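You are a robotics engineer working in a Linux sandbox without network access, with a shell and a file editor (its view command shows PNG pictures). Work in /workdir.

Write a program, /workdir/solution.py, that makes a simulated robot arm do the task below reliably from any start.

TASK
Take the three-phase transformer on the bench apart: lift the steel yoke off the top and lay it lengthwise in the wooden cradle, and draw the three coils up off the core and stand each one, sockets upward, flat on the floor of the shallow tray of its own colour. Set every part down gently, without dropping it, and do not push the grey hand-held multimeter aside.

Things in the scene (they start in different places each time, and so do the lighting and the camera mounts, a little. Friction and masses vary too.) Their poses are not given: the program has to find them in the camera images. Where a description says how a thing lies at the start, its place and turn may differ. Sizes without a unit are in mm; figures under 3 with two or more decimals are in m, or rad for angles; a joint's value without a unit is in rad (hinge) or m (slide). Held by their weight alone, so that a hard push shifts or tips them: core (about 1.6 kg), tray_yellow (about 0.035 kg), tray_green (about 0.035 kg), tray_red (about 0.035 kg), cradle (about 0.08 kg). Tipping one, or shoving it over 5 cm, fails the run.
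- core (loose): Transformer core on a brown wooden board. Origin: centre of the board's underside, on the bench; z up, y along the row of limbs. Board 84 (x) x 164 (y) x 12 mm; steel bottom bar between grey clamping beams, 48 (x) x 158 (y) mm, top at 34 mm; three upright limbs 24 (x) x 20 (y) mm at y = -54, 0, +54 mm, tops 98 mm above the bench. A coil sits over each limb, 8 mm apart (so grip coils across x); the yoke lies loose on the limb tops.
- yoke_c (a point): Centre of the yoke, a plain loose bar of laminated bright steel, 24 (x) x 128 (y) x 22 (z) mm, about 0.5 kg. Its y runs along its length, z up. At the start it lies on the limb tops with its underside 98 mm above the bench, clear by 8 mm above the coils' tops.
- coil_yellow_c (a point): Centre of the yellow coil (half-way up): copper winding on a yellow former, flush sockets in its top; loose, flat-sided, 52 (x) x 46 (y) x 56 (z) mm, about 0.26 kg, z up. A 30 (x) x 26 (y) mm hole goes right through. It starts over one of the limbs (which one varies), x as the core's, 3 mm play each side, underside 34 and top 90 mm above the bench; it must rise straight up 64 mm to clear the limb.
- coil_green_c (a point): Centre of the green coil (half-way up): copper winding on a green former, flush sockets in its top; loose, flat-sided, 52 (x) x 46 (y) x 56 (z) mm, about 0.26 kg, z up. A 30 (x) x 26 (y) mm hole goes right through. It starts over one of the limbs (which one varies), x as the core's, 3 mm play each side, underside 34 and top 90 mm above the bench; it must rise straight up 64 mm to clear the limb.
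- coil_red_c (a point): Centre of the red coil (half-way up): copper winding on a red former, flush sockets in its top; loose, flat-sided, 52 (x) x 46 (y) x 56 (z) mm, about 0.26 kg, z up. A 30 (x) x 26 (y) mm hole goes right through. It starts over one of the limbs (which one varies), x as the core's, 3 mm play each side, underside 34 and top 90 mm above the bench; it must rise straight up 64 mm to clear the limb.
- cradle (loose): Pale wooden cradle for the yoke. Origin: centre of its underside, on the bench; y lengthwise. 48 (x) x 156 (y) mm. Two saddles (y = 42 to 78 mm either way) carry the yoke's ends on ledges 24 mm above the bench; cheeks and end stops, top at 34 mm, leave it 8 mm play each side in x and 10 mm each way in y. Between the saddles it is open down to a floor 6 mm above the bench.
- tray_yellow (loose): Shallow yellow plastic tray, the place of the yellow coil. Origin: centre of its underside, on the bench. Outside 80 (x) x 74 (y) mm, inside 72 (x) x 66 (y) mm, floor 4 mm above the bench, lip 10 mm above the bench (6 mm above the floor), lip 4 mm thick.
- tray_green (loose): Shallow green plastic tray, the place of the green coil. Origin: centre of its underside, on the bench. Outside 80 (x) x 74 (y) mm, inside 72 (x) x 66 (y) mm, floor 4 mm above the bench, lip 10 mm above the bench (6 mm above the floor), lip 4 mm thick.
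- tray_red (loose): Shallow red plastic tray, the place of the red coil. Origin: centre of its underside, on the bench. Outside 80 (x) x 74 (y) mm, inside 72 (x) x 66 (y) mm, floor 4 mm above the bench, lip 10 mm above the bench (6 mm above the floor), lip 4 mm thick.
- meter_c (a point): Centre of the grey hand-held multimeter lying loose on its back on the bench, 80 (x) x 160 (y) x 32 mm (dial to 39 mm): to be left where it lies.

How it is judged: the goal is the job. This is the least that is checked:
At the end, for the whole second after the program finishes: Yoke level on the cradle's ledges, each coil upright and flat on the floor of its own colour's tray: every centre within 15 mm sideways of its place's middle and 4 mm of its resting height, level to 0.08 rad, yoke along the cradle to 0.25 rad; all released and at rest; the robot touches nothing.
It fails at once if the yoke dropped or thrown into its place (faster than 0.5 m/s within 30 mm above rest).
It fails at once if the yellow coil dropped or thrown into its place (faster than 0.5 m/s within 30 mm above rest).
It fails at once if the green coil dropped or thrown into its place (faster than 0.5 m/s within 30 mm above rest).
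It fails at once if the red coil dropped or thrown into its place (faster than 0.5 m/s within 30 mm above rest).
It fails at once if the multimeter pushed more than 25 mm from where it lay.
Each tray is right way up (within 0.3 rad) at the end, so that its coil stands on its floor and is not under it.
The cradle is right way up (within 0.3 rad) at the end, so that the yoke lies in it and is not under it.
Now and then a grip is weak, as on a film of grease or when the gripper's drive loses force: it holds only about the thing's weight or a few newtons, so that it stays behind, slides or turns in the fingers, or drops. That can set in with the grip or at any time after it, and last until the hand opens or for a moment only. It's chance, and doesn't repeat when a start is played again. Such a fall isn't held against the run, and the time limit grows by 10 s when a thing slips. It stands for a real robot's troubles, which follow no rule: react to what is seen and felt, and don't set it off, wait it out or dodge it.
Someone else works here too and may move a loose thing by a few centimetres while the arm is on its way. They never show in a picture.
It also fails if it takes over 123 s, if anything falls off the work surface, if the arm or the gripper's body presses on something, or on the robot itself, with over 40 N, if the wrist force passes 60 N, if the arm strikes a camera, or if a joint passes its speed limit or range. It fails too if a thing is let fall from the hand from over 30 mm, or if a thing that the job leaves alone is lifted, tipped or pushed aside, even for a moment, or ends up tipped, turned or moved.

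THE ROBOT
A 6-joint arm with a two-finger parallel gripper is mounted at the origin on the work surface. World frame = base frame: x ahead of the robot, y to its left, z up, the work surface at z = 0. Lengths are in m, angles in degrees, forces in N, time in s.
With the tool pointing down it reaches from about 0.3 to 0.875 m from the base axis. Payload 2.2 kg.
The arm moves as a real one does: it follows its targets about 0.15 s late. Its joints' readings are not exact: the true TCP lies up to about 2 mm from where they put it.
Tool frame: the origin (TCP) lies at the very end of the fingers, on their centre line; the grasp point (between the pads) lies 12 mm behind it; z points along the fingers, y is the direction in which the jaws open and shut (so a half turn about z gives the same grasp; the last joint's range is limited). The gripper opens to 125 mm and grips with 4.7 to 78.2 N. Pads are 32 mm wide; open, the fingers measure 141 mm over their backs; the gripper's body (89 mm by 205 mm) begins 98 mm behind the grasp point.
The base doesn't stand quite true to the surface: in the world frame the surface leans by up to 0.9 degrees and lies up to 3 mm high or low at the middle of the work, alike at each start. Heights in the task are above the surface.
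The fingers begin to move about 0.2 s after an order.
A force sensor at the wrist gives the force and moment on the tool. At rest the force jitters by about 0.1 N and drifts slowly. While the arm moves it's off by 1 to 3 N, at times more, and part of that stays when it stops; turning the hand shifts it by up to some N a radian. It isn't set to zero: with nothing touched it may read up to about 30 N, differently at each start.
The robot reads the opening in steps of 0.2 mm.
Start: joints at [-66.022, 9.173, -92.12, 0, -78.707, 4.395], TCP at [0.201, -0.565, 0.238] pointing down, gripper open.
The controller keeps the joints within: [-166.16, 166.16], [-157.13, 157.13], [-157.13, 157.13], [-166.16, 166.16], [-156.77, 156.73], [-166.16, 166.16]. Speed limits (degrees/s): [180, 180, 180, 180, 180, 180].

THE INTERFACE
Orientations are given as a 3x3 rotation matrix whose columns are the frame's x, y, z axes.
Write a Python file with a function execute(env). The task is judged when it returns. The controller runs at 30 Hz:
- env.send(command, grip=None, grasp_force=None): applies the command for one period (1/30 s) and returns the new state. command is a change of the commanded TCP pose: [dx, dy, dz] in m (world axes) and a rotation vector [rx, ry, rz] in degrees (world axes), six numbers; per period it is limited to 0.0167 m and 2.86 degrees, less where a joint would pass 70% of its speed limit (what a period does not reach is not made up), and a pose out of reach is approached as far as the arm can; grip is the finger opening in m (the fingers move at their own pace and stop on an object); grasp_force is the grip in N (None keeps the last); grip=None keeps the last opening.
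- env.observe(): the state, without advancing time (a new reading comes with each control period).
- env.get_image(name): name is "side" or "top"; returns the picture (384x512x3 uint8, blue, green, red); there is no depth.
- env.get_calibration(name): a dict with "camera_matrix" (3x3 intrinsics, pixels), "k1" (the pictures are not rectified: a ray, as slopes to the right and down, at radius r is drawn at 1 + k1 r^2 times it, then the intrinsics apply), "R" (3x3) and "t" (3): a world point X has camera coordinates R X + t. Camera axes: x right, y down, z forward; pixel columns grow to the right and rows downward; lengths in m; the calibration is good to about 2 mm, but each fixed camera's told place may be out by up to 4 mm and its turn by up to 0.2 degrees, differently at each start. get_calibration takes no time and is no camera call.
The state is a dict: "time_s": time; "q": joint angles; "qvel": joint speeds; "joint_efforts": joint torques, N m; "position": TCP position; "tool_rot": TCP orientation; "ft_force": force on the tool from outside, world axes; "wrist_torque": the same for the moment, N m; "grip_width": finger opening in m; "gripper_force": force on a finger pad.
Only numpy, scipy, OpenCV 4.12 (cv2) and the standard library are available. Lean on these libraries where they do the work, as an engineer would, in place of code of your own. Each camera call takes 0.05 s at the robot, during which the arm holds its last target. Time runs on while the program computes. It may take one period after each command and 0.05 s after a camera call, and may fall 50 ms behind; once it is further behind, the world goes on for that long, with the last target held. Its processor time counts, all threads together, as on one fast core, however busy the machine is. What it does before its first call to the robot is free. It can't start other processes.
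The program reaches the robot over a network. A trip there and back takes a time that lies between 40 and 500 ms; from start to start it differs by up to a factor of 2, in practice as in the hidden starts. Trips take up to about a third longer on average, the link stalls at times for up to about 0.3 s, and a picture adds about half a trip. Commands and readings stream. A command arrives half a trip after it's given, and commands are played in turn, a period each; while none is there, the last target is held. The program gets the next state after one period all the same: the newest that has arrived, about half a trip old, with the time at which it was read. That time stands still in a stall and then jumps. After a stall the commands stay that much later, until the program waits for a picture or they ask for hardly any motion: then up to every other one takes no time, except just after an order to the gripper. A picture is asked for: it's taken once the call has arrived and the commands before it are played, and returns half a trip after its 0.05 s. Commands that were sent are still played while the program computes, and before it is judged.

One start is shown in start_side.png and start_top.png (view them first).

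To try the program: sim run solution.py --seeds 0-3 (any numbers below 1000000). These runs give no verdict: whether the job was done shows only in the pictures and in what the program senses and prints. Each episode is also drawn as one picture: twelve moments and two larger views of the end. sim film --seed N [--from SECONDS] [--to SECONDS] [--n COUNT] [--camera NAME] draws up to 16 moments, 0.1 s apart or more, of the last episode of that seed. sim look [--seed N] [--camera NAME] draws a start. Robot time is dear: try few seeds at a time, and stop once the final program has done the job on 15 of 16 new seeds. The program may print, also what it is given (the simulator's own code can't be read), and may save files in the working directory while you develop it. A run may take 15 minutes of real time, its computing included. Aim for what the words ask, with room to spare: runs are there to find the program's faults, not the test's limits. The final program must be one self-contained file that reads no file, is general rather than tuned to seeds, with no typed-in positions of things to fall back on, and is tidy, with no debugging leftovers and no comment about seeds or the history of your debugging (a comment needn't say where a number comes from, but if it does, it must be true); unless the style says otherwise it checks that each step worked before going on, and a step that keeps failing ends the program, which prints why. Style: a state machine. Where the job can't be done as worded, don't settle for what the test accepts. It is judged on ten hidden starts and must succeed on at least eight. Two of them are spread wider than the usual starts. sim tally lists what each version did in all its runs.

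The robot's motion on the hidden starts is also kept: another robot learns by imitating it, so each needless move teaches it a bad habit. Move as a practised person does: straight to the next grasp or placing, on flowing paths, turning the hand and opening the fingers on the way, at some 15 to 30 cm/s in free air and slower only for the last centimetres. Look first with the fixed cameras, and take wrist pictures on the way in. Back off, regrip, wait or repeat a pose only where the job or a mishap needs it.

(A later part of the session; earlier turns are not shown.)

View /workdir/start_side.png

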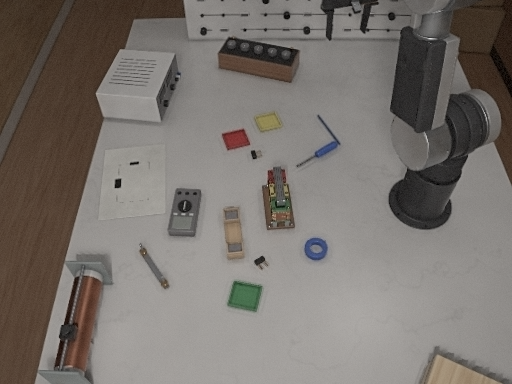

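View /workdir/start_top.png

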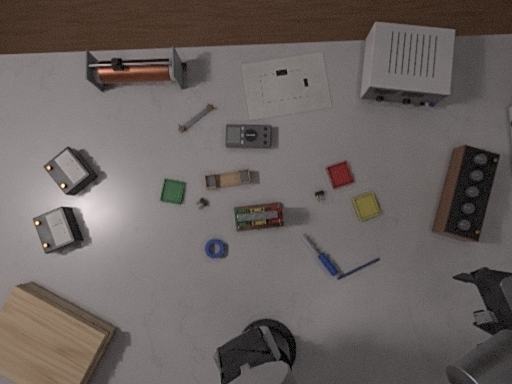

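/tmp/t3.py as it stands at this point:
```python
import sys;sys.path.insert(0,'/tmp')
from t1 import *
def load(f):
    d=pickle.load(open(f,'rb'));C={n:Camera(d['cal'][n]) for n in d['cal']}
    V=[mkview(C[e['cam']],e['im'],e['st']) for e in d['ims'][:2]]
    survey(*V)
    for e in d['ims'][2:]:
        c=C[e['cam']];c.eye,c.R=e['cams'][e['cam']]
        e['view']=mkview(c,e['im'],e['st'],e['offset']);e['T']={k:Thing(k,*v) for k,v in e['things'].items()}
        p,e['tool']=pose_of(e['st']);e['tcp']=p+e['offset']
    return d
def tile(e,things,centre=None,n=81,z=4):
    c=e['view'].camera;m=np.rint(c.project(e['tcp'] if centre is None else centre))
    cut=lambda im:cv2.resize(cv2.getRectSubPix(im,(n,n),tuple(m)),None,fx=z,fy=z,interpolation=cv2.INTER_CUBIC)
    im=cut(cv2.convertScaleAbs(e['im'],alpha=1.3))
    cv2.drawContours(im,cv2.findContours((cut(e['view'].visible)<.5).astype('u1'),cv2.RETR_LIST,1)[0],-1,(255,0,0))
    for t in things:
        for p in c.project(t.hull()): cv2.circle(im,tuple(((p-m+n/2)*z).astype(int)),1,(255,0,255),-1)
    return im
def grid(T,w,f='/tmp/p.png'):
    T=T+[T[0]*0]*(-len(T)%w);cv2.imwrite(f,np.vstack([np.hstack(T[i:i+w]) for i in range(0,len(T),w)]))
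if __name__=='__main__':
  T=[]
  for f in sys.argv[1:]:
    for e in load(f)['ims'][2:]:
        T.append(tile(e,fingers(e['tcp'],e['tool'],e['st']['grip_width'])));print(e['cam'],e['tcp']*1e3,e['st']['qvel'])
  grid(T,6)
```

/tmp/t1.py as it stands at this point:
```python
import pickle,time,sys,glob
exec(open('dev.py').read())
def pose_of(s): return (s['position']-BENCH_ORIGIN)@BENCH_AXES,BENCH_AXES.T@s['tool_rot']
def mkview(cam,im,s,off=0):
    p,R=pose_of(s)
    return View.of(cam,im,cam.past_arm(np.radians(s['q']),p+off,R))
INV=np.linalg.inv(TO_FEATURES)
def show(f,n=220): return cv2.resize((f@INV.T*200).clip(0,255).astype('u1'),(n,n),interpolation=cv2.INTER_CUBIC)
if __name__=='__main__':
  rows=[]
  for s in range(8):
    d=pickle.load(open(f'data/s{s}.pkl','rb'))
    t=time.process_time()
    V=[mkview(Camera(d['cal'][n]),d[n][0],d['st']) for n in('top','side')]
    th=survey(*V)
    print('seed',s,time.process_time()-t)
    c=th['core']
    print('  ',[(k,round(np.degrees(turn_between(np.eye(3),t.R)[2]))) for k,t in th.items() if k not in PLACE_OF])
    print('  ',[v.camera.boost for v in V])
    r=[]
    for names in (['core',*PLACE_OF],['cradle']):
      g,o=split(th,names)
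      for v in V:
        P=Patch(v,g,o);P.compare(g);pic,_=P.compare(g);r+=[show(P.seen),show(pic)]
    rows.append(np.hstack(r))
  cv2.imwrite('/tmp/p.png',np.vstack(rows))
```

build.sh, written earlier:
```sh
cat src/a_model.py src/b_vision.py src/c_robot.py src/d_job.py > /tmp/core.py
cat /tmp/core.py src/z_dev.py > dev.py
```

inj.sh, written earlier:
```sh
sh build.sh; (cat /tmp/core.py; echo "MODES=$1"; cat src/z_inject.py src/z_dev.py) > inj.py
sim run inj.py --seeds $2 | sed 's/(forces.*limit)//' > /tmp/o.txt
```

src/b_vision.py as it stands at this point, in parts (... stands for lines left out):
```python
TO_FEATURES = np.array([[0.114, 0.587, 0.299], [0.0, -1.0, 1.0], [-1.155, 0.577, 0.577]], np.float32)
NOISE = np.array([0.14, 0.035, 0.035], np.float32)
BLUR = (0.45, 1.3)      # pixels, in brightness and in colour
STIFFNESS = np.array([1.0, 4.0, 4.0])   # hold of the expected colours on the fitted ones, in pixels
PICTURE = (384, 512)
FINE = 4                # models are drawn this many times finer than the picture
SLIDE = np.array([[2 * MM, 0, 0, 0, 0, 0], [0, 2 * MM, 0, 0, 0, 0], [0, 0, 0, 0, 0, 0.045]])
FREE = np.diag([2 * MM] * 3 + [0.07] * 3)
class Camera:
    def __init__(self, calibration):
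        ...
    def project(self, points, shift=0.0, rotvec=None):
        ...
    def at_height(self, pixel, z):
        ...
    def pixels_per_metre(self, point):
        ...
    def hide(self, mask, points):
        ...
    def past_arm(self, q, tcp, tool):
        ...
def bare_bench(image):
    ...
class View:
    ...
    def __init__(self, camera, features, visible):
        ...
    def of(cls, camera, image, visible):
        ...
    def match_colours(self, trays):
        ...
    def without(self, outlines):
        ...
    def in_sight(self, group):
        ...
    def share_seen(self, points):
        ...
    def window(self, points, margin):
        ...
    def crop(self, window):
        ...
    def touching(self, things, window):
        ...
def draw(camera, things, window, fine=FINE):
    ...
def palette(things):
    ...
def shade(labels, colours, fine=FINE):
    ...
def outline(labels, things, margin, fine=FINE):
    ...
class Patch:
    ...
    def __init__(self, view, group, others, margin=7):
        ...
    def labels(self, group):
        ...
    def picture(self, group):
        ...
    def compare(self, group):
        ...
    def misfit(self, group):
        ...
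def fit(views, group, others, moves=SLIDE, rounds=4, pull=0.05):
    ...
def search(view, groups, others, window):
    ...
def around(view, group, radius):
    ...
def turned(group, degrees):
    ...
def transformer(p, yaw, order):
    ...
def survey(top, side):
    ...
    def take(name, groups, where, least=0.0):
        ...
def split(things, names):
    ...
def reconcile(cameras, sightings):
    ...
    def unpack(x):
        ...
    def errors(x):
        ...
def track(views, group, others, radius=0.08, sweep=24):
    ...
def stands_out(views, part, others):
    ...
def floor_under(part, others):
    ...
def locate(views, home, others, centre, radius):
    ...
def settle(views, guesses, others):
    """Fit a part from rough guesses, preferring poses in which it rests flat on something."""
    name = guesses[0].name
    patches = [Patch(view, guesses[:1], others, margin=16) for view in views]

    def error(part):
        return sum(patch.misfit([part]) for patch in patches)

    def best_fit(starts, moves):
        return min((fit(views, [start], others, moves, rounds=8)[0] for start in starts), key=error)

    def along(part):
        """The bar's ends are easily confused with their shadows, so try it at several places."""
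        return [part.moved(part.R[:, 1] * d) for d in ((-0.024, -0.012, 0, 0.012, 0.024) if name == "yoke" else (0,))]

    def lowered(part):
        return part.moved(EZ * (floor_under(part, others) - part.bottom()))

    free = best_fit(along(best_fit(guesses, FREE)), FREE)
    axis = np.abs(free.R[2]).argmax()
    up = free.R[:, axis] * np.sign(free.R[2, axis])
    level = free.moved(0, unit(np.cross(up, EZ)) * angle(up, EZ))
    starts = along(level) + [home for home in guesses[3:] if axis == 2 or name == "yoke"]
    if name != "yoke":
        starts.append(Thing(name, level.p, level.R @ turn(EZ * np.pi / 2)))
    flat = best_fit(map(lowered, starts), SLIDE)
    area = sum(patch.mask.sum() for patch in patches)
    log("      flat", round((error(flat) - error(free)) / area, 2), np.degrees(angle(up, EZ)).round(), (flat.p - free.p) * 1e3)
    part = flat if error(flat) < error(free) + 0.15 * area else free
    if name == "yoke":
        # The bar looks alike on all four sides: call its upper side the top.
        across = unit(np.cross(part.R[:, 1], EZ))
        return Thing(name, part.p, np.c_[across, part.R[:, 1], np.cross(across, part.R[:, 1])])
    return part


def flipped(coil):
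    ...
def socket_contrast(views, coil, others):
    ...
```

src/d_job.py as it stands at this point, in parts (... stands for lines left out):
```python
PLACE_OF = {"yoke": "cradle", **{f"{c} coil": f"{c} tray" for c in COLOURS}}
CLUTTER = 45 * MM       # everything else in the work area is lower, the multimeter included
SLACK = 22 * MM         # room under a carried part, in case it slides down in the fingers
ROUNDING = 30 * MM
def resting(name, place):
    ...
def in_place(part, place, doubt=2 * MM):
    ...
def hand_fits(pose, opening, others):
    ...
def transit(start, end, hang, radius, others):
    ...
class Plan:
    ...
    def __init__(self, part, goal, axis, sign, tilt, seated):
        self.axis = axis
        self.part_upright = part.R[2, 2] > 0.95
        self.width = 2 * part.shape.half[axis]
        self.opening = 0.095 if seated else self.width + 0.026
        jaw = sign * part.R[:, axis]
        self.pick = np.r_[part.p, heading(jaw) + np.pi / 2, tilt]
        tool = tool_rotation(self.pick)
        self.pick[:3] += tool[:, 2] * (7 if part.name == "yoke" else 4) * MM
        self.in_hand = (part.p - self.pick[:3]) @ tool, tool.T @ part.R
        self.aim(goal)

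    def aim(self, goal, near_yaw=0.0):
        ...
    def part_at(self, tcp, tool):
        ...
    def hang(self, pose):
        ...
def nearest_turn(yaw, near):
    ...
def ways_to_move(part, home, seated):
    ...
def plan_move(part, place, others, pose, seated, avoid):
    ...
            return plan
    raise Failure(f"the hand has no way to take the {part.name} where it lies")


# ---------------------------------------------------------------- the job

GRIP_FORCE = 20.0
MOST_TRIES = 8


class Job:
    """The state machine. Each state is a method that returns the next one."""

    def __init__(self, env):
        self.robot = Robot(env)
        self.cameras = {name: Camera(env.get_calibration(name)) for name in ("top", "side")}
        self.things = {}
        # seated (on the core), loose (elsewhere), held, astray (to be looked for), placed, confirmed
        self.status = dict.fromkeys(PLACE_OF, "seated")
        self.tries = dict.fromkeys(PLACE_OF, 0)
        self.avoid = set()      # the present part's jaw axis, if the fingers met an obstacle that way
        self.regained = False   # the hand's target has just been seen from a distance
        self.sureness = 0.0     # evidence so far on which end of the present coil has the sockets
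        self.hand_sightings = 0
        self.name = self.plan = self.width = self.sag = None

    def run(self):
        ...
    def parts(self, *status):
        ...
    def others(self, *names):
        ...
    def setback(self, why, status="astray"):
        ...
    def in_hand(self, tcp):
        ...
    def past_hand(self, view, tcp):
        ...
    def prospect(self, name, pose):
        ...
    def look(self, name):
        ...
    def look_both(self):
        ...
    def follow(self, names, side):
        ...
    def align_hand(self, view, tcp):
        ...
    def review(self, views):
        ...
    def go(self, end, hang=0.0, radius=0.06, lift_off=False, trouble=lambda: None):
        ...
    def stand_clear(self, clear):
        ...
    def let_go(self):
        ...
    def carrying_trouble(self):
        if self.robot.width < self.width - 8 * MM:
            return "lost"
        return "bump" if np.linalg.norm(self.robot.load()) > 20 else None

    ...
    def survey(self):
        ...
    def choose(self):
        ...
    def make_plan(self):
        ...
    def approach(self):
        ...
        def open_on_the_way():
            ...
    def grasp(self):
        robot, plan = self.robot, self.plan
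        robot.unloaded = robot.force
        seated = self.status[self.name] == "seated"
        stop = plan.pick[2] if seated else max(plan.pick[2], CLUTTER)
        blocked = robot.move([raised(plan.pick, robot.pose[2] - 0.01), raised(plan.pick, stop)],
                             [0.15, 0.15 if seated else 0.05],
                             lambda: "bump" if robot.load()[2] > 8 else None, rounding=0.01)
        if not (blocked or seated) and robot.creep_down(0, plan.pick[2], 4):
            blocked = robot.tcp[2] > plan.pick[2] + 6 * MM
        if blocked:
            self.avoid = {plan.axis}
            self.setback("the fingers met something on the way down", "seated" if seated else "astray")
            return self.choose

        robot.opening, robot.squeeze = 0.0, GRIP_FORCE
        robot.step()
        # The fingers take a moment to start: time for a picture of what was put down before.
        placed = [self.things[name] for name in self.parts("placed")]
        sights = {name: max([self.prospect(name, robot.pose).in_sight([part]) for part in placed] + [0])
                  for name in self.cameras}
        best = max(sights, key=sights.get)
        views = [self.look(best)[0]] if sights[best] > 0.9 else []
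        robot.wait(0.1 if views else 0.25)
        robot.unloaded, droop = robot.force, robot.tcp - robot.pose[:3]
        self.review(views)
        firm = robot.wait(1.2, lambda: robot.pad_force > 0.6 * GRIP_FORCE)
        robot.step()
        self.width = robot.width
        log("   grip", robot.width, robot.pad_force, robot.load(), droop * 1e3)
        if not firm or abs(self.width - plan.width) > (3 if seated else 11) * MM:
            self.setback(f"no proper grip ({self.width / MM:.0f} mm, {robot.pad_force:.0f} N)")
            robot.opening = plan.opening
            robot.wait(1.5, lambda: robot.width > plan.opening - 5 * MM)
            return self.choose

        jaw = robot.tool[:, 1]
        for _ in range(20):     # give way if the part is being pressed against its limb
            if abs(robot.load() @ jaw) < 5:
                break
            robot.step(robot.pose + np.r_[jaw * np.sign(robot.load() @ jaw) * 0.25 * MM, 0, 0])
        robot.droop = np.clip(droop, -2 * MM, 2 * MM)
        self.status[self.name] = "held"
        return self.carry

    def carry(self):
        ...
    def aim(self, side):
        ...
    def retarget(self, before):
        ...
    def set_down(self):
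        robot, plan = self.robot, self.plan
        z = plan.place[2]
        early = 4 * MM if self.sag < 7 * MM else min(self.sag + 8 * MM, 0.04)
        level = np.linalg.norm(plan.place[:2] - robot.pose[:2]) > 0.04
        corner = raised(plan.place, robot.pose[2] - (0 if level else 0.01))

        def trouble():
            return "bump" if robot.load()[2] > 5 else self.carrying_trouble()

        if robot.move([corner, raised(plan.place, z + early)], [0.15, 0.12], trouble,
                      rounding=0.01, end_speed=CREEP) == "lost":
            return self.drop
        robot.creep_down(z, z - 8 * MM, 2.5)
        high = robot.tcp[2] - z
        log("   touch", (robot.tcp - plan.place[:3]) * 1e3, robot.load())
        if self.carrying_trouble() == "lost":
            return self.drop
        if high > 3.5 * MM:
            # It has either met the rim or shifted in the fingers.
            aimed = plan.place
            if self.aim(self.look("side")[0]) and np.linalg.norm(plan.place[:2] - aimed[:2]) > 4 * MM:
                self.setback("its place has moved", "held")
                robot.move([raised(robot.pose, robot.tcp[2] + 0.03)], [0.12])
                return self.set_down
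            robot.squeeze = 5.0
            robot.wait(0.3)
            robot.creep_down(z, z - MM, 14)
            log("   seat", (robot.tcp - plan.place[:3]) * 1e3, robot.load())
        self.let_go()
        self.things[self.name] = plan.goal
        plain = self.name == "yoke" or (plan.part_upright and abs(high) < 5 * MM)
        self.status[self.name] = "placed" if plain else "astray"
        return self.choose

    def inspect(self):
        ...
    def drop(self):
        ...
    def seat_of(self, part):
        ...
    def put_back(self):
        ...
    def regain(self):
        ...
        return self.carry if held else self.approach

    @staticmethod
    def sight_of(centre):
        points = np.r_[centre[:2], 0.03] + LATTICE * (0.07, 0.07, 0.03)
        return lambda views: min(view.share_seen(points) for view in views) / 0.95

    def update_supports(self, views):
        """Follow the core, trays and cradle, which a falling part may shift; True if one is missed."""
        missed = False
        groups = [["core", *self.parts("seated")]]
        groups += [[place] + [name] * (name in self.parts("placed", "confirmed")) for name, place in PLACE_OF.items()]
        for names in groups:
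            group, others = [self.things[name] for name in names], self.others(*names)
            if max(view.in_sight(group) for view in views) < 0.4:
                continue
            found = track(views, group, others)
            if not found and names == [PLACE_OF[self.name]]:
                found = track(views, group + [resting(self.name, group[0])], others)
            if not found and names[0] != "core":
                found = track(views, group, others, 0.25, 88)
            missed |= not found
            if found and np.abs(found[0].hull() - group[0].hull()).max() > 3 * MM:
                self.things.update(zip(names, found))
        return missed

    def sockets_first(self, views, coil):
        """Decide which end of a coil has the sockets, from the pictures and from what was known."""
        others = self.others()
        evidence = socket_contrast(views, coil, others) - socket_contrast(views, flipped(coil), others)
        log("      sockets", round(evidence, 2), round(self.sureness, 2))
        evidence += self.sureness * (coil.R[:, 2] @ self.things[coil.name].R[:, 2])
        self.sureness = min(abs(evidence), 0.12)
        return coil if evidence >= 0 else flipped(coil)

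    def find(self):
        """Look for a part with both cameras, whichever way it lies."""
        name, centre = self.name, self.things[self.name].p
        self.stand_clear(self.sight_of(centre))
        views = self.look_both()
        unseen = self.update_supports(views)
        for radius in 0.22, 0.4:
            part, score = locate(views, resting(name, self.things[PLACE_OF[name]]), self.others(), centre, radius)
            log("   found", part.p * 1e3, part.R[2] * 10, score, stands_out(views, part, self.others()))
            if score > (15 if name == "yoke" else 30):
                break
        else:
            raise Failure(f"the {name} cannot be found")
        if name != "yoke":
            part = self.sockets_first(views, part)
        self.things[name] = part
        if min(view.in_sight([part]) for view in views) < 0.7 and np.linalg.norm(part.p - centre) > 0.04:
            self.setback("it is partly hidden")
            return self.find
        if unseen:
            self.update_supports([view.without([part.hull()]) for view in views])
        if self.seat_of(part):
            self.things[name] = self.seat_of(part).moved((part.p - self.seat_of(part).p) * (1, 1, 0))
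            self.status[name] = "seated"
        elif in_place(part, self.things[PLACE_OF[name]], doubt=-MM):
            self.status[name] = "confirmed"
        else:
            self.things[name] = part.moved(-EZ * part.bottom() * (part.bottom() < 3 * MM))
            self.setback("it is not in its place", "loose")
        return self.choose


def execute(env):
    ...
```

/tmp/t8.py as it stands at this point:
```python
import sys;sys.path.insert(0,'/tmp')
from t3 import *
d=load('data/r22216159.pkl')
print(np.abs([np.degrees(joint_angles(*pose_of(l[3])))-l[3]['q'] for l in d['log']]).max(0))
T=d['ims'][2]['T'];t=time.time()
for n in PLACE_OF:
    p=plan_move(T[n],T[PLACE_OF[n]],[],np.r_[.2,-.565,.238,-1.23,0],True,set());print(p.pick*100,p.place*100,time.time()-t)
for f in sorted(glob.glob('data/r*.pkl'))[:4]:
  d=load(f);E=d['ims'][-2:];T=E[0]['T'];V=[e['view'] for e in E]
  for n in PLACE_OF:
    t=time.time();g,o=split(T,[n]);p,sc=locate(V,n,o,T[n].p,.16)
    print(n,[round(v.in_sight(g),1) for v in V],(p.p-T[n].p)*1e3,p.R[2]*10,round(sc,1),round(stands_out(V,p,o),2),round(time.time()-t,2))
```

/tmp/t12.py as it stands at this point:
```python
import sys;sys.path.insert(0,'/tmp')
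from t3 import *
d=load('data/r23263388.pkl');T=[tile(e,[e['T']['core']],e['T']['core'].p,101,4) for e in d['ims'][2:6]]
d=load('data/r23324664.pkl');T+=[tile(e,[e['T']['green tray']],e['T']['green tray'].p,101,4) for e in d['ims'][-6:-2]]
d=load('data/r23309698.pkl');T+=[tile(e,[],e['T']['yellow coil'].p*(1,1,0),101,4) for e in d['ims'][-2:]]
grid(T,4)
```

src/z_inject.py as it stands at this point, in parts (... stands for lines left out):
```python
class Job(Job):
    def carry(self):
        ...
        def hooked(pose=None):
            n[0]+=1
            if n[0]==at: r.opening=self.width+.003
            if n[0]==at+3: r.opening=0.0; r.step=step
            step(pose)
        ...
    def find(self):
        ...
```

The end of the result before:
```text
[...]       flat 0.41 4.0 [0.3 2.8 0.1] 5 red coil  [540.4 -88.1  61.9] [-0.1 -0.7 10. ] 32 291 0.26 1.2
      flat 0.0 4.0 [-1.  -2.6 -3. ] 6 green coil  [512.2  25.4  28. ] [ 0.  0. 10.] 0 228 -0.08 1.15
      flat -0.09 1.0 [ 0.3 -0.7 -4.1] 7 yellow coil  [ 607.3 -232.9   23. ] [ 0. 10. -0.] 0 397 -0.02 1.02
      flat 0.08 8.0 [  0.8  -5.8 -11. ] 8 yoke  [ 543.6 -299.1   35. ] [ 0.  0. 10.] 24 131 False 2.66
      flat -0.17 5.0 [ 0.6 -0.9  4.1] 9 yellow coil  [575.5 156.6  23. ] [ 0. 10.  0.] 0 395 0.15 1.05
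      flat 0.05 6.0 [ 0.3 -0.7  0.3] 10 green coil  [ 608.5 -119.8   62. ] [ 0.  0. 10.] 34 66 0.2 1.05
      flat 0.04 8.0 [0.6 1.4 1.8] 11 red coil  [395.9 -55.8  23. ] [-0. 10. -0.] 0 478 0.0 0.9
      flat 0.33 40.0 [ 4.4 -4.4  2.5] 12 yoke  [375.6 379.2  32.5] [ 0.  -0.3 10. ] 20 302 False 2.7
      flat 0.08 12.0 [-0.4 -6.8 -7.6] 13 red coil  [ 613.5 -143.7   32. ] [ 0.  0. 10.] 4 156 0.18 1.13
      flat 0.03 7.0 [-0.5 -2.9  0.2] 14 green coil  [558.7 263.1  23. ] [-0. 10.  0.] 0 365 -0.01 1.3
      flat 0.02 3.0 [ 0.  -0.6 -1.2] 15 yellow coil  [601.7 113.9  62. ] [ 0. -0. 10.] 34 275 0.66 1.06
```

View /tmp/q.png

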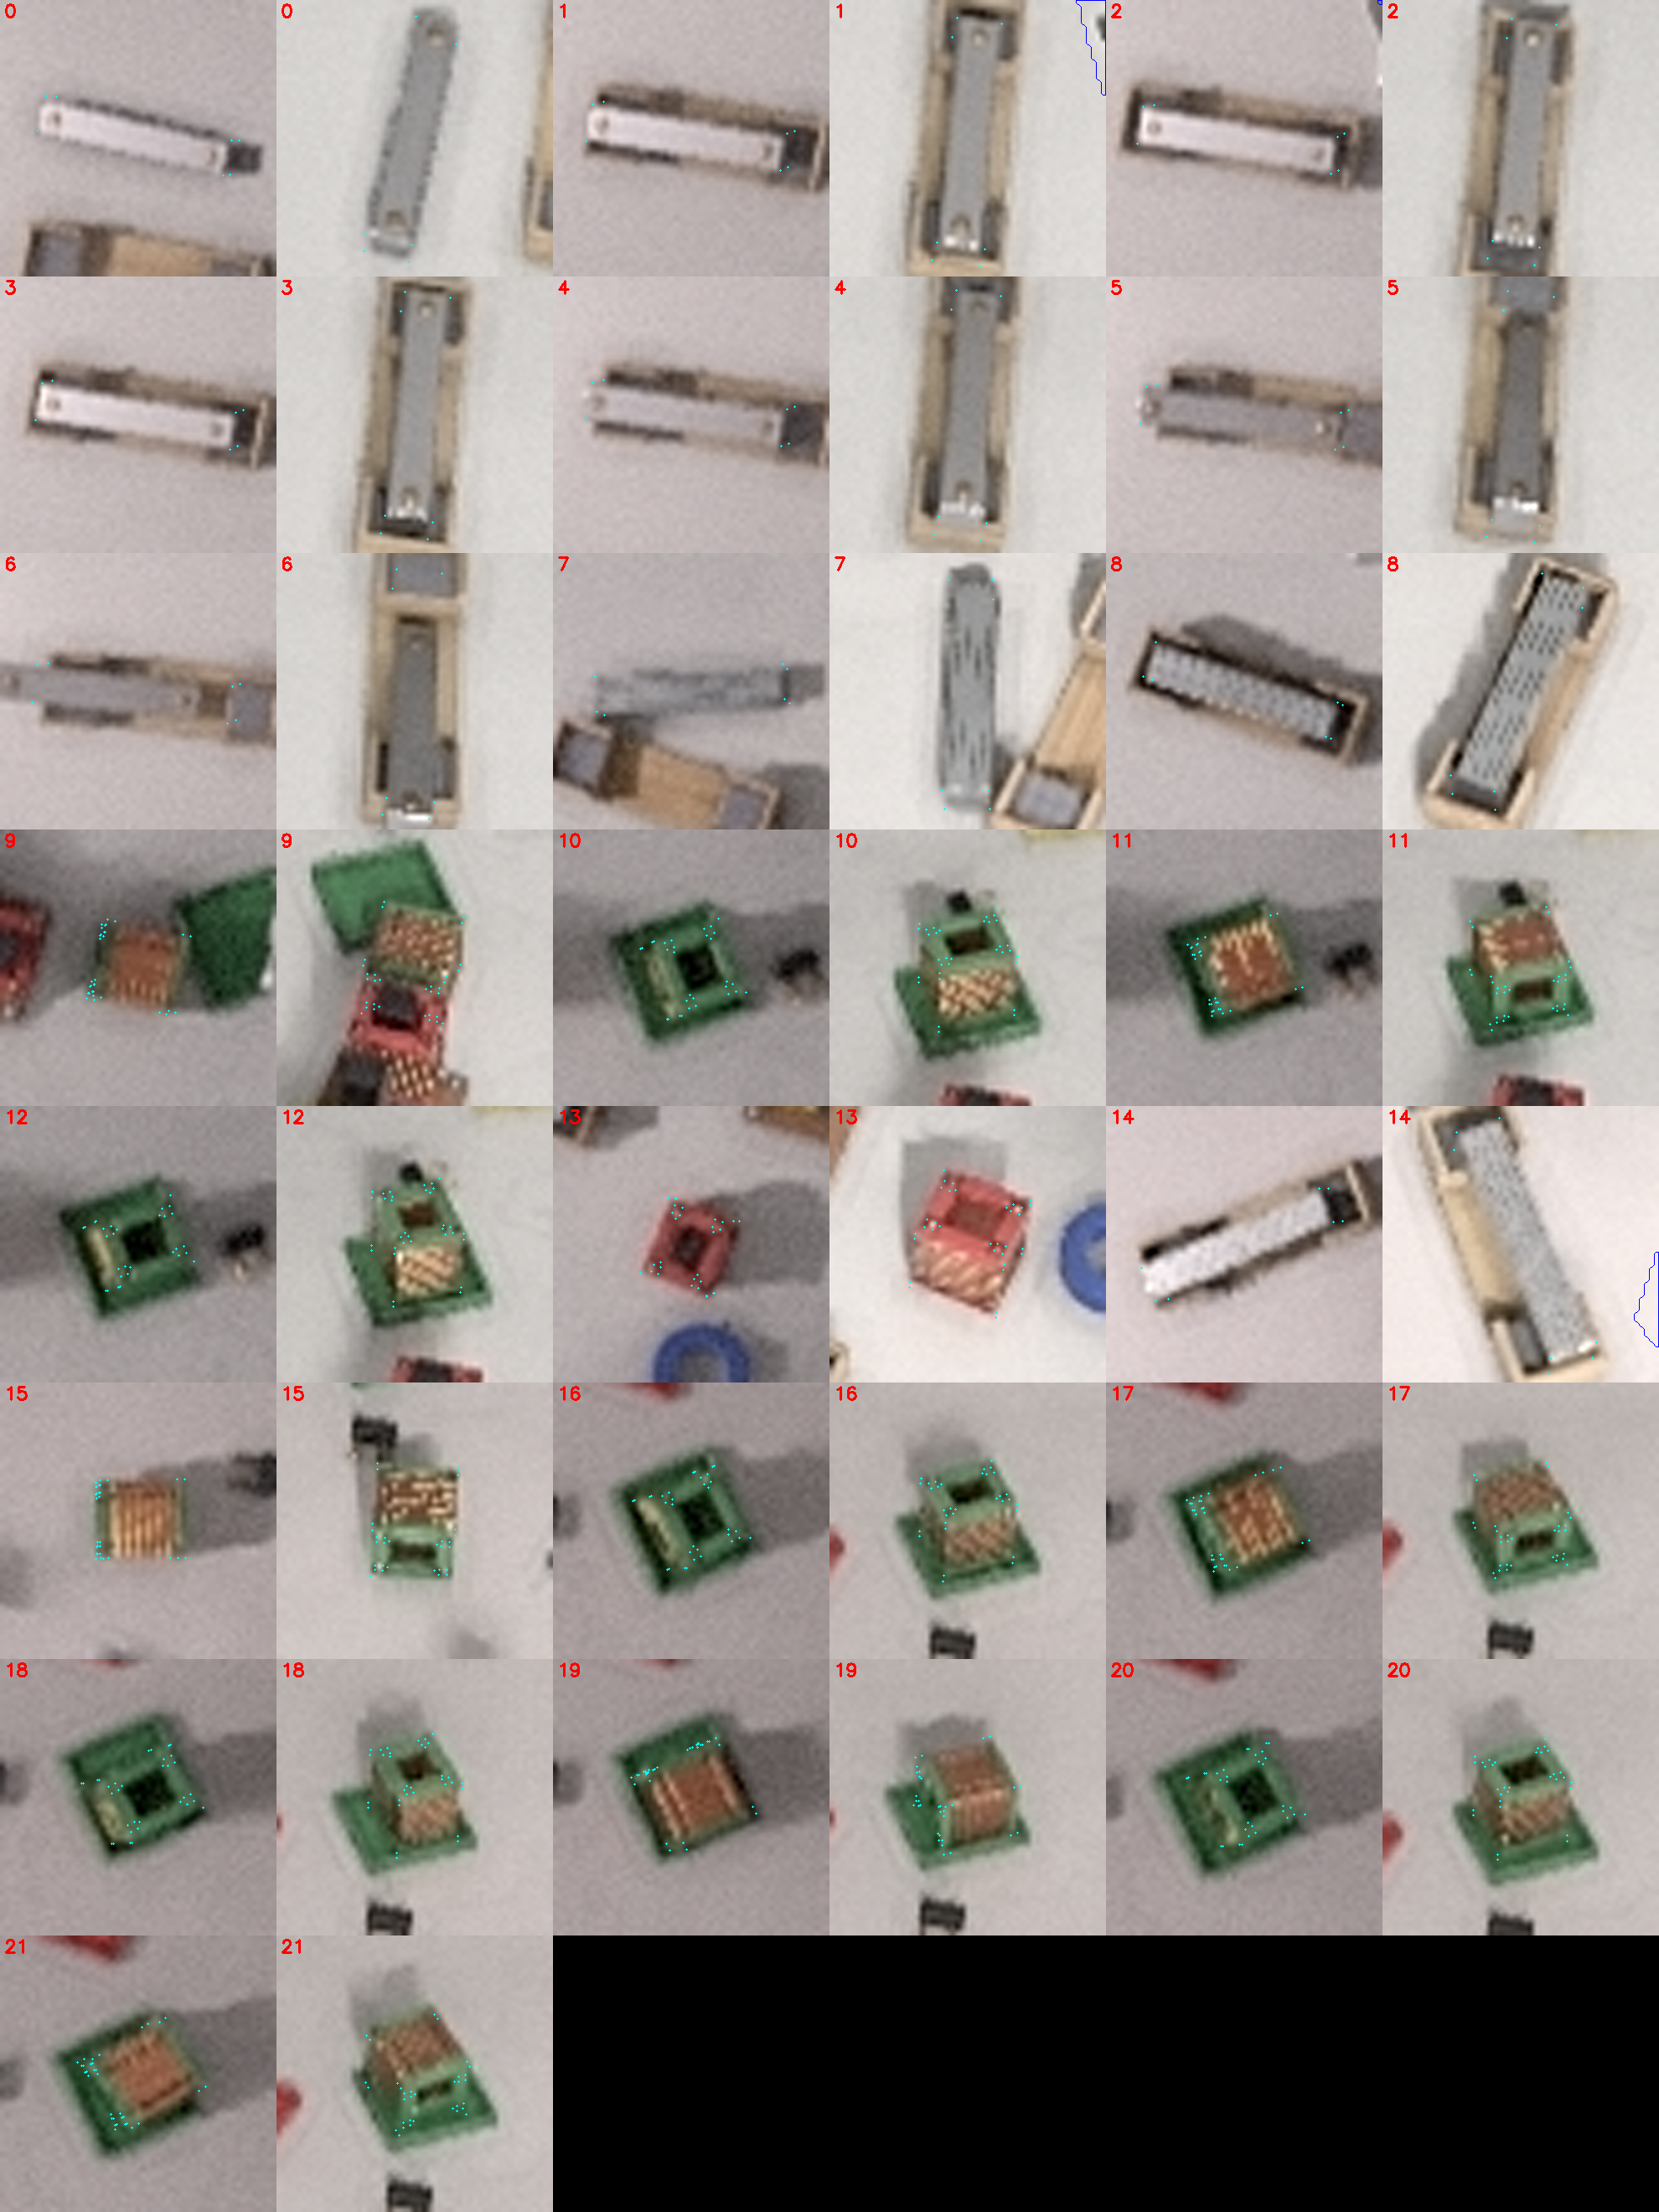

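```bash
cd /workdir; python3 - <<'E'
s=open('src/b_vision.py').read()
a=s.index('    log("      flat"');b=s.index("\n",a)
s=s[:a]+s[b+1:]
open('src/b_vision.py','w').write(s)
s=open('src/d_job.py').read()
s=s.replace("early = 4 * MM if self.sag < 7 * MM else min(self.sag + 8 * MM, 0.04)","early = 4 * MM if plan.seated and self.sag < 7 * MM else np.clip(self.sag + 8 * MM, 0.016, 0.04)")
s=s.replace("        self.axis = axis\n","        self.axis, self.seated = axis, seated\n")
open('src/d_job.py','w').write(s)
E
sh build.sh; cat > /tmp/t13.py <<'E'
import sys;sys.path.insert(0,'/tmp')
from t3 import *
import t1
seen=set();Y=[]
for f in glob.glob('old/*.pkl')+glob.glob('drops/*.pkl')+glob.glob('data/r*.pkl'):
    d=pickle.load(open(f,'rb'));k=round(d['cal']['top']['t'][0],5)
    if k in seen: continue
    seen.add(k);t=time.process_time()
    th=survey(*[mkview(Camera(d['cal'][e['cam']]),e['im'],e['st']) for e in d['ims'][:2]])
    Y+=[round((np.degrees(heading(th[c+' tray'].R[:,0]))+90)%180-90) for c in COLOURS]
print(len(seen),sorted(Y),time.process_time()-t)
d=load('data/r23859455.pkl');I=d['ims']
for i in range(2,len(I)-1):
    e=I[i];n=e['name']
    if e['cam']=='top' and e['status'][n]=='astray' and n=='green coil':
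        V=[x['view'] for x in I[i:i+2]];g,o=split(e['T'],['green tray']);o=[t for t in o if t.name!=n]
        print(g[0].p*1e3,[(r and r[0].p*1e3) for r in (track(V,g,o),track(V,g+[resting(n,g[0])],o))],floor_under(e['T'][n],g))
E
OMP_NUM_THREADS=1 python3 /tmp/t13.py
```

```text
22 [-25, -25, -24, -24, -24, -24, -20, -19, -18, -18, -18, -18, -18, -17, -17, -16, -14, -13, -13, -9, -9, -8, -8, -4, -3, -2, -1, 0, 0, 0, 1, 1, 4, 5, 6, 6, 7, 7, 7, 7, 9, 9, 9, 9, 10, 10, 10, 11, 12, 14, 14, 15, 16, 17, 19, 19, 20, 20, 21, 21, 22, 22, 23, 26, 26, 28] 0.5593586899999998
      track green tray 0.68 1.0
      track green tray 0.51 1.0
[ 516.5 -186.8   -0. ] [array([ 518.2, -191.2,   -0. ]), array([ 502.1, -156. ,   -0. ])] 0.0
      track green tray 0.83 1.0
      track green tray 0.85 1.0
[ 518.5 -194.8   -0. ] [array([ 518.3, -195. ,   -0. ]), array([ 518.4, -195. ,   -0. ])] 0.003999999999999893
      track green tray 0.3 1.0
      track green tray 0.6 1.0
[ 518.5 -194.8   -0. ] [None, array([ 529.3, -229.2,   -0. ])] 0.003999999999999893
      track green tray 0.74 1.0
      track green tray 0.8 1.0
[ 518.9 -194.1   -0. ] [array([ 519.3, -195.8,   -0. ]), array([ 519.1, -194. ,   -0. ])] 0.003999999999999893
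```

```bash
cd /workdir; python3 - <<'E'
s=open('src/d_job.py').read()
a=s.index("    def update_supports");b=s.index("    def sockets_first")
s=s[:a]+'''    def update_supports(self, views, fallen):
        """Follow the core, the trays and the cradle, which a falling part may have shifted."""
        groups = [["core", *self.parts("seated")]]
        groups += [[place] + [name] * (name in self.parts("placed", "confirmed"))
                   for name, place in PLACE_OF.items()]
        for names in groups:
            group, others = [self.things[name] for name in names], self.others(*names) + fallen
            if max(view.in_sight(group) for view in views) < 0.4:
                continue
            found = track(views, group, others)
            if not found and names == ["cradle"] and not fallen:
                found = track(views, group + [resting("yoke", group[0])], others)
            if not found and names[0] != "core" and not fallen:
                found = track(views, group, others, radius=0.25, sweep=88)
            if found and np.abs(found[0].hull() - group[0].hull()).max() > 2 * MM:
                self.things.update(zip(names, found))

'''+s[b:]
s=s.replace("unseen = self.update_supports(views)","self.update_supports(views, [])")
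s=s.replace('''        if unseen:
            self.update_supports([view.without([part.hull()]) for view in views])
''','''        self.update_supports(views, [part])
''')
s=s.replace("self.robot.width < self.width - 8 * MM","self.robot.width < 0.6 * self.plan.width")
s=s.replace('''        robot.step()
        self.width = robot.width
''','''        robot.step()
''').replace("abs(self.width - plan.width)","abs(robot.width - plan.width)").replace("{self.width / MM:.0f}","{robot.width / MM:.0f}").replace("self.name = self.plan = self.width = self.sag = None","self.name = self.plan = self.sag = None")
s=s.replace('''        jaw = robot.tool[:, 1]
''','''        if self.name == "yoke" and not seated and robot.width < 23 * MM:
            print("yoke: it has rolled onto its side and is laid in the cradle that way")
        jaw = robot.tool[:, 1]
''')
s=s.replace('''        z = plan.place[2]
''','''        z = plan.place[2]
        robot.unloaded = robot.force + EZ * WEIGHT[self.name.split()[-1]]
''').replace("MOST_TRIES = 8","WEIGHT = {\"yoke\": 4.9, \"coil\": 2.6}     # newtons\nMOST_TRIES = 8")
open('src/d_job.py','w').write(s)
E
sed -i 's/self.width+.003/r.width+.003/' src/z_inject.py; mv data/r*.pkl drops/; sh inj.sh "['drop','tumble','none','none'];COLLECT=0" 24,28,29; grep -vE "choose|follow|  hand |  track|  grip|grasp|set_down" /tmp/o.txt;  sim run dev.py --seeds 30-33 | sed 's/(forces.*limit)//' | grep -vE "choose|grasp|set_down|carry|approach"
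```

```text
seed 24: ran (89.65 s, 9.12 s of it while the program computed)
  peaks : {'wrist_N': 15.04, 'joint_speed': 0.45}; upsets: ['cradle was moved 35 mm at 6.2 s']
  printed:
    0.00 survey None
    0.22 approach yoke
    4.82 carry yoke
    INJECT drop
    7.25 drop yoke
    yoke: it has slipped out of the fingers
    7.25 find yoke
       found [426.  358.2  11. ] [ 0.  0. 10.] 43.97430419921875 0.07734403
    yoke: it is not in its place
    8.99 approach yoke
    yoke: it has rolled onto its side and is laid in the cradle that way
    17.60 carry yoke
       sag 11.8 [ 0.   0.  -3.4]
       touch [ 0.3  0.3 -1.7] [-1.2 -1.3  1.6]
    22.28 approach red coil
       review yoke 1 [ 0.1  0.3 35. ] 2.19 True
    25.36 carry red coil
       sag -3.4 [0.  0.  3.9]
       touch [0.9 0.5 0.8] [ 1.2 -0.1 -0.4]
    28.84 approach green coil
       review red coil 1 [ 0.7 -0.1 32. ] 1.48 True
    31.71 carry green coil
    INJECT tumble
    35.24 drop green coil
    green coil: it has slipped out of the fingers
    35.24 find green coil
       found [ 594.8 -224.4   23. ] [ 0. 10.  0.] 274.67093658447266 2.1852374
          sockets 0.0 0.03
    green coil: it is not in its place
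    36.92 approach green coil
    42.56 carry green coil
       sag 3.9 [ 0.   0.  -1.9]
       touch [-0.2  0.4  4.4] [-0.3 -0.5  3.2]
       seat [-0.1  0.1  1. ] [-1.3 -2.5 11.1]
    49.22 find green coil
       found [ 599.  -335.5   32. ] [ 0.  0. 10.] 135.0059051513672 1.6766953
          sockets -0.2 0.0
    green coil: it is not in its place
    51.12 approach green coil
    56.79 carry green coil
       sag 0.0 [0. 0. 0.]
       touch [ 0.1 -0.6  3.1] [ 0.1 -0.3  3. ]
    62.28 find green coil
       found [ 600.  -329.6   27. ] [-0. 10.  0.] 232.99044799804688 2.2710295
          sockets -0.02 0.12
    green coil: it is not in its place
    63.99 approach green coil
    69.91 carry green coil
       sag 0.0 [0. 0. 0.]
       touch [ 0.4 -0.8 -4.3] [-1.   1.2  4.2]
    76.51 find green coil
       found [ 597.7 -334.4   32. ] [-0.  0. 10.] 132.5613250732422 1.7172881
          sockets 0.32 0.12
    78.24 approach yellow coil
    82.88 carry yellow coil
       sag -1.2 [0. 0. 3.]
       touch [ 0.6 -1.   1. ] [-0.6  1.2 11.5]
    87.18 inspect yellow coil
       review yellow coil 1 [-0.4  0.2 32. ] 2.22 True
    DONE {'yoke': 'confirmed', 'yellow coil': 'confirmed', 'green coil': 'confirmed', 'red coil': 'confirmed'}
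    data/r24282436.pkl
seed 28: ran (58.38 s, 6.65 s of it while the program computed)
  peaks : {'wrist_N': 9.18, 'joint_speed': 0.41}
  printed:
    0.00 survey None
    0.21 approach yoke
    4.92 carry yoke
    INJECT drop
       sag 36.5 [ 0.   0.  -3.6]
    7.44 drop yoke
    yoke: it has slipped out of the fingers
    7.44 find yoke
       found [399.6 411.7  35. ] [-0.  0. 10.] 222.18645477294922 2.3588002
    yoke: it is not in its place
    8.88 approach yoke
    15.82 carry yoke
       sag -3.6 [0.  0.  7.7]
       touch [ 0.4  0.4 -1.6] [-2.  -1.6  4.7]
    19.73 approach yellow coil
       review yoke 1 [ 0.2  1.7 35. ] 2.21 True
    22.57 carry yellow coil
       sag -4.0 [0.  0.  5.4]
       touch [ 0.9 -0.2  0.6] [ 0.4 -0.  -0.5]
    26.04 approach green coil
       review yellow coil 1 [-0.3  1.3 32. ] 0.93 True
    28.62 carry green coil
       sag 0.8 [0.  0.  1.1]
       touch [ 0.4 -0.3  0.1] [0.7 0.8 5.8]
    32.95 approach red coil
       review green coil 1 [-2.  -3.5 32. ] 1.1 True
    36.68 carry red coil
    INJECT tumble
    40.62 drop red coil
    red coil: it has slipped out of the fingers
    40.62 find red coil
       found [593.4 -64.3  23. ] [ 0. 10. -0.] 440.1338195800781 3.3744884
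          sockets 0.1 0.03
    red coil: it is not in its place
    42.34 approach red coil
    48.13 carry red coil
       sag 1.5 [ 0.   0.  -0.4]
       touch [-0.   0.6  1.4] [-0.7 -1.9  6.1]
    53.90 find red coil
       found [ 647.9 -271.1   32. ] [ 0.  0. 10.] 148.19116973876953 1.8204073
          sockets 0.16 0.1
    DONE {'yoke': 'confirmed', 'yellow coil': 'confirmed', 'green coil': 'confirmed', 'red coil': 'confirmed'}
    data/r24251129.pkl
seed 29: ran (95.41 s, 9.68 s of it while the program computed)
  peaks : {'wrist_N': 10.39, 'joint_speed': 0.39}
  printed:
    0.00 survey None
    0.23 approach yoke
    4.62 carry yoke
       sag 0.7 [0.  0.  0.8]
       touch [0.8 0.8 0.9] [-2.1 -0.7  5.9]
    8.16 approach yellow coil
       review yoke 1 [ 0.5  2.6 35. ] 1.97 True
    11.33 carry yellow coil
    INJECT drop
    13.73 drop yellow coil
    yellow coil: it has slipped out of the fingers
    13.73 find yellow coil
       found [574.5  87.3  28. ] [ 0.  0. 10.] 343.1944122314453 2.6870685
          sockets -0.12 0.03
    yellow coil: it is not in its place
    15.54 approach yellow coil
    21.27 carry yellow coil
       sag -7.1 [0.  0.  7.8]
       touch [ 0.7  0.1 -1.8] [-1.2 -0.1  5.3]
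    26.46 find yellow coil
       found [576.1  87.7  28. ] [-0. -0. 10.] 337.53041076660156 2.5419457
          sockets -0.08 0.09
    yellow coil: it is not in its place
    28.47 approach yellow coil
    34.28 carry yellow coil
       sag -4.4 [0.  0.  5.1]
       touch [ 0.3  0.1 -0.9] [ 1.  -0.1  3.4]
    39.29 find yellow coil
       found [576.8  89.7  28. ] [-0.  0. 10.] 353.9555206298828 2.5545602
          sockets -0.05 0.12
    yellow coil: it is not in its place
    41.40 approach yellow coil
    47.14 carry yellow coil
       sag -2.1 [0.  0.  2.9]
       touch [ 0.6  0.1 -1. ] [0.1 0.2 4.4]
    52.17 find yellow coil
       found [576.3  91.3  28. ] [-0. -0. 10.] 345.16009521484375 2.635816
          sockets -0.11 0.12
    yellow coil: it is not in its place
    54.17 approach yellow coil
    59.89 carry yellow coil
       sag -6.7 [0.  0.  7.3]
       touch [ 0.2 -0.  -1. ] [-0.2 -0.4 -1.2]
    65.01 find yellow coil
       found [577.5  91.7  28. ] [ 0.  0. 10.] 351.7168273925781 2.5538824
          sockets -0.1 0.12
    yellow coil: it is not in its place
    67.03 approach yellow coil
    72.74 carry yellow coil
       sag -3.7 [0.  0.  4.7]
       touch [ 0.6  0.3 -1. ] [-0.6  0.3  3.9]
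    77.77 find yellow coil
       found [578.   92.2  28. ] [ 0.  0. 10.] 345.63917541503906 2.6607125
          sockets -0.09 0.12
    yellow coil: it is not in its place
    79.83 approach yellow coil
    85.55 carry yellow coil
       sag -6.5 [0.  0.  6.9]
       touch [ 0.4  0.2 -1. ] [-0.9  0.4  4.5]
    90.69 find yellow coil
       found [579.7  92.9  28. ] [-0. -0. 10.] 342.8012924194336 2.571536
          sockets -0.07 0.12
    yellow coil: it is not in its place
    Stopped: the yellow coil keeps failing: it is not in its place
    data/r24291789.pkl
seed 24 drawn, picture: /workdir/pics/film_41_24.png
seed 28 drawn, picture: /workdir/pics/film_41_28.png
seed 29 drawn, picture: /workdir/pics/film_41_29.png
3 run
seed 30: ran (36.61 s, 1.9 s of it while the program computed)
  peaks : {'wrist_N': 18.65, 'joint_speed': 0.45}
  printed:
    0.00 survey None
          track core 0.84 0.95
       follow core 0.96 [ 0.2 -0.3  0. ] [-0.2]
       hand 1.0 [0. 0. 0.]
       grip 0.024034 19.847116470336914 [-0.  -0.   0.7] [ 0.5 -0.2  1.2]
          track cradle 0.74 0.49
       follow cradle 0.5 [0.2 0.2 0. ] [0.2]
       hand -1.0 [-0.9 -0.   0. ]
       sag 0.5 [0.  0.  5.8]
       touch [0.7 0.5 1. ] [-0.3  0.7  8.8]
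          track core 0.87 0.9
       follow core 0.91 [ 0.7 -0.5  0. ] [-0.2]
       hand 0.0 [-0.4 -0.   0. ]
          track cradle 0.88 1.0
       review yoke 1 [ 0.7 -0.9 35. ] 1.97 True
       grip 0.052008 19.99474972486496 [ 0.  -0.2 -1.7] [ 0.1 -0.1  0.2]
          track yellow tray 0.82 0.58
       follow yellow tray 0.58 [ 0.7 -0.   0. ] [0.5]
       hand 2.4 [-0.4 -0.   0. ]
       sag -4.8 [0.  0.  5.8]
       touch [0.9 0.5 0.2] [-2.  -0.7  9.5]
          track core 0.71 0.57
       follow core 0.58 [ 0.5 -0.7  0. ] [-0.]
       hand -0.6 [-1.1 -0.   0. ]
          track yellow tray 0.86 1.0
       review yellow coil 1 [-0.6  0.1 32. ] 1.18 True
       grip 0.052008 19.988777339458466 [-0.2  0.   0.8] [ 0.  -0.2  0. ]
          track green tray 0.9 0.7
       follow green tray 0.71 [ 0.2 -0.1  0. ] [-0.3]
       hand -0.0 [-0.9 -0.   0. ]
       sag 1.7 [0. 0. 0.]
       touch [0.  0.1 6. ] [-2.   1.2 18.3]
          track green tray 0.58 0.43
       follow green tray 0.4 [ 0.4 -1.4  0. ] [0.4]
       seat [ 0.9 -0.5  0.2] [-2.7 -0.1 11.6]
    23.47 find green coil
          track core 0.92 1.0
          track cradle 0.88 1.0
          track yellow tray 0.87 1.0
          track green tray 0.77 1.0
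          track red tray 0.99 1.0
       found [ 578.  -234.9   32. ] [ 0.  0. 10.] 178.58128356933594 1.6330098
          sockets 0.31 0.12
          track core 0.92 1.0
          track cradle 0.88 1.0
          track yellow tray 0.87 1.0
          track green tray 0.43 1.0
          track red tray 0.99 1.0
          track core 0.88 0.99
       follow core 0.99 [-0.3 -0.1  0. ] [0.3]
       hand -0.9 [-0.9 -0.   0. ]
       grip 0.052008 19.981645345687866 [-0.   0.3  1.2] [ 0.   0.3 -0. ]
          track red tray 0.95 0.84
       follow red tray 0.84 [-0.2  0.4  0. ] [0.3]
       hand 0.8 [-0.7 -0.   0. ]
       sag -2.0 [0.  0.  2.9]
       touch [ 0.  -0.5  2.6] [-0.4  0.7  6.7]
    34.14 inspect red coil
          track red tray 0.94 1.0
       review red coil 1 [ 1.5 -0.5 32. ] 1.96 True
    DONE {'yoke': 'confirmed', 'yellow coil': 'confirmed', 'green coil': 'confirmed', 'red coil': 'confirmed'}
    data/r24342732.pkl
seed 31: ran (33.14 s, 0.68 s of it while the program computed)
  peaks : {'wrist_N': 19.16, 'joint_speed': 0.41}; upsets: ['cradle was moved 18 mm at 6.1 s']
  printed:
    0.00 survey None
          track core 0.88 0.97
       follow core 0.97 [-0.7 -0.4  0. ] [-0.]
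       hand -0.5 [0. 0. 0.]
       grip 0.024231 19.587212204933167 [ 0.6 -0.9  0.1] [ 0.6 -0.4  1.2]
          track cradle 0.71 0.5
       follow cradle 0.4 [ 0.2 18.8  0. ] [0.4]
       hand 2.3 [0.4 0.  0. ]
       sag -7.7 [0.  0.  8.4]
       touch [1.  0.4 1. ] [-1.8 -0.8  5. ]
          track core 0.67 0.93
       follow core 0.94 [-1.  -0.4  0. ] [-0.1]
       hand -2.5 [-0.6 -0.   0. ]
          track cradle 0.84 1.0
       review yoke 1 [ 1.9 -2.  35. ] 2.02 True
       grip 0.052599 19.662861227989197 [-0.1  0.   0.8] [-0.1 -0.1  0.1]
          track green tray 0.8 0.79
       follow green tray 0.79 [-1.2 -0.4  0. ] [-0.3]
       hand 0.2 [0.1 0.  0. ]
       sag -3.6 [0.  0.  5.5]
       touch [ 0.4 -0.3  0.3] [-0.3 -0.1  1.4]
          track core 0.9 1.0
       follow core 1.0 [-0.9 -0.4  0. ] [-0.1]
       hand 0.0 [0.1 0.  0. ]
       grip 0.052008 19.99732106924057 [0.4 0.1 2.5] [0.3 0.  0.1]
          track yellow tray 0.93 0.77
       follow yellow tray 0.79 [-0.5 -0.9  0. ] [-0.8]
       hand -0.6 [0.1 0.  0. ]
       sag -3.6 [0.  0.  4.6]
       touch [ 0.1 -0.5  0.3] [-0.2  1.3  2.8]
          track core 0.92 0.86
       follow core 0.85 [-0.8 -0.3  0. ] [0.2]
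       hand 0.4 [0.2 0.  0. ]
          track yellow tray 0.91 1.0
       review yellow coil 1 [-1.3  0.8 32. ] 0.69 True
          track green tray 0.7 1.0
       review green coil 1 [ 2.6 -0.3 32. ] 1.15 True
       grip 0.052204999999999994 19.833827018737793 [-0.1 -0.5  0.2] [-0.   0.1  0.1]
          track red tray 0.79 0.52
       follow red tray 0.52 [-1.1 -0.1  0. ] [0.4]
       hand 1.9 [0.1 0.  0. ]
       sag -12.4 [ 0.   0.  13.1]
       touch [ 0.3  1.  -0.1] [-1.2  0.2  8.3]
    30.55 inspect red coil
          track red tray 0.9 0.96
       review red coil 2 [-2.9  0.6 32. ] 0.83 True
    DONE {'yoke': 'confirmed', 'yellow coil': 'confirmed', 'green coil': 'confirmed', 'red coil': 'confirmed'}
    data/r24331374.pkl
seed 32: ran (33.17 s, 0.61 s of it while the program computed)
  peaks : {'wrist_N': 20.47, 'joint_speed': 0.3}
  printed:
    0.00 survey None
          track core 0.9 0.97
       follow core 0.97 [-0.  -0.6  0. ] [-0.1]
       hand -0.0 [0. 0. 0.]
       grip 0.023837 19.99537020921707 [-0.3  0.3  0.6] [ 0.6 -0.2  1.1]
          track cradle 0.81 0.5
       follow cradle 0.5 [-0.1 -0.1  0. ] [-0.5]
       hand 0.9 [0. 0. 0.]
       sag 4.3 [ 0.   0.  -3.9]
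       touch [0.9 0.7 0.9] [-2.6 -1.1  9.7]
          track core 0.92 1.0
       follow core 1.0 [-0.2 -0.4  0. ] [-0.1]
       hand -0.7 [-0.4 -0.   0. ]
          track cradle 0.93 1.0
       review yoke 1 [ 0.8  1.6 35. ] 2.01 True
       grip 0.052008 19.972485601902008 [-0.1 -0.2 -0.7] [ 0.1 -0.2  0.2]
          track yellow tray 0.85 0.7
       follow yellow tray 0.69 [-0.2  0.2  0. ] [-0.1]
       hand 1.9 [-0.2 -0.   0. ]
       sag -2.0 [0.  0.  2.7]
       touch [1.  0.6 0.1] [-1.1  0.3  9.2]
          track core 0.91 0.97
       follow core 0.97 [-0.3 -0.3  0. ] [-0.3]
       hand -1.5 [-0.6 -0.   0. ]
          track yellow tray 0.92 1.0
       review yellow coil 1 [ 1.1 -1.2 32. ] 0.92 True
       grip 0.052008 19.913976788520813 [-0.2 -0.1 -0.6] [-0.1 -0.  -0.1]
          track red tray 0.91 0.76
       follow red tray 0.76 [-0.3  0.3  0. ] [-0.3]
       hand 0.3 [-0.3 -0.   0. ]
       sag 0.5 [0.  0.  1.2]
       touch [ 1.  -0.1 -0. ] [-1.1  1.2  8.4]
          track core 0.87 0.82
       follow core 0.82 [-0.6 -1.   0. ] [-0.2]
       hand -0.5 [-0.3 -0.   0. ]
          track red tray 0.91 1.0
       review red coil 1 [ 1.4 -1.8 32. ] 1.49 True
       grip 0.052008 19.994767606258392 [-0.4 -0.6 -1.4] [0.  0.2 0. ]
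          track green tray 0.92 0.76
       follow green tray 0.75 [-0.3  0.2  0. ] [-0.3]
       hand 0.8 [-0.2 -0.   0. ]
       sag -5.6 [0.  0.  7.6]
       touch [ 0.7 -0.9  0.2] [ 2.1 -0.7  0.6]
    30.51 inspect green coil
          track green tray 0.83 1.0
       review green coil 1 [-1.  2. 32.] 1.81 True
    DONE {'yoke': 'confirmed', 'yellow coil': 'confirmed', 'green coil': 'confirmed', 'red coil': 'confirmed'}
    data/r24334714.pkl
seed 33: ran (31.58 s, 0.59 s of it while the program computed)
  peaks : {'wrist_N': 10.57, 'joint_speed': 0.44}; upsets: ['cradle was moved 18 mm at 6.4 s']
  printed:
    0.00 survey None
          track core 0.8 0.96
       follow core 0.96 [-0.1 -0.2  0. ] [0.1]
       hand 0.2 [0. 0. 0.]
       grip 0.023837 19.966870844364166 [-0.2 -0.2  0. ] [ 0.6 -0.2  1.1]
          track cradle 0.92 0.81
       follow cradle 0.63 [17.9  3.4  0. ] [-0.6]
       hand 2.0 [-0.2 -0.   0. ]
       sag -4.2 [0.  0.  8.6]
       touch [ 0.6 -1.1  1.3] [ 3.2 -0.4  8.4]
          track core 0.71 0.64
       follow core 0.65 [-1.3 -0.7  0. ] [-0.4]
       hand -1.2 [-1.1 -0.1  0. ]
          track cradle 0.9 1.0
       review yoke 1 [-0.9 -0.3 35. ] 1.79 True
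       grip 0.052008 19.973535239696503 [-0.7  0.1 -0.7] [0.  0.  0.2]
          track green tray 0.85 0.64
       follow green tray 0.64 [-0.4 -0.1  0. ] [0.]
       hand 1.4 [-0.7 -0.   0. ]
       sag -5.8 [0.  0.  7.1]
       touch [0.7 0.2 0.1] [-0.5  0.7  8. ]
          track core 0.89 0.99
       follow core 0.99 [-1.5  0.1  0. ] [-0.8]
       hand -0.2 [-1.1 -0.1  0. ]
          track green tray 0.74 0.98
       review green coil 1 [-0.6  1.2 32. ] 0.97 True
       grip 0.052008 19.897772669792175 [0.9 0.1 1. ] [-0.1 -0.3 -0. ]
          track yellow tray 0.92 0.78
       follow yellow tray 0.77 [-0.4  0.7  0. ] [-3.4]
       hand 3.2 [-1.  -0.1  0. ]
       sag 1.0 [0.  0.  0.7]
       touch [0.3 0.  0.1] [-1.2  0.4  0.9]
          track core 0.87 0.95
       follow core 0.95 [-0.9  0.3  0. ] [-0.3]
       hand -0.5 [-1.8 -0.1  0. ]
          track yellow tray 0.89 1.0
       review yellow coil 1 [-1.  -2.2 32. ] 0.99 True
       grip 0.052008 19.96395617723465 [-0.6  0.1  0.2] [0.1 0.2 0. ]
          track red tray 0.83 0.59
       follow red tray 0.59 [-0.3  0.   0. ] [0.2]
       hand -1.2 [-1.7 -0.1  0. ]
       sag -6.1 [0.  0.  6.5]
       touch [ 0.7  0.7 -0. ] [-0.4 -0.7  9.2]
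    28.94 inspect red coil
          track red tray 0.91 1.0
       review red coil 1 [-1.8  0.3 32. ] 2.18 True
    DONE {'yoke': 'confirmed', 'yellow coil': 'confirmed', 'green coil': 'confirmed', 'red coil': 'confirmed'}
    data/r24332820.pkl
seed 30 drawn, picture: /workdir/pics/film_45_30.png
seed 31 drawn, picture: /workdir/pics/film_45_31.png
seed 32 drawn, picture: /workdir/pics/film_45_32.png
seed 33 drawn, picture: /workdir/pics/film_45_33.png
4 run
```

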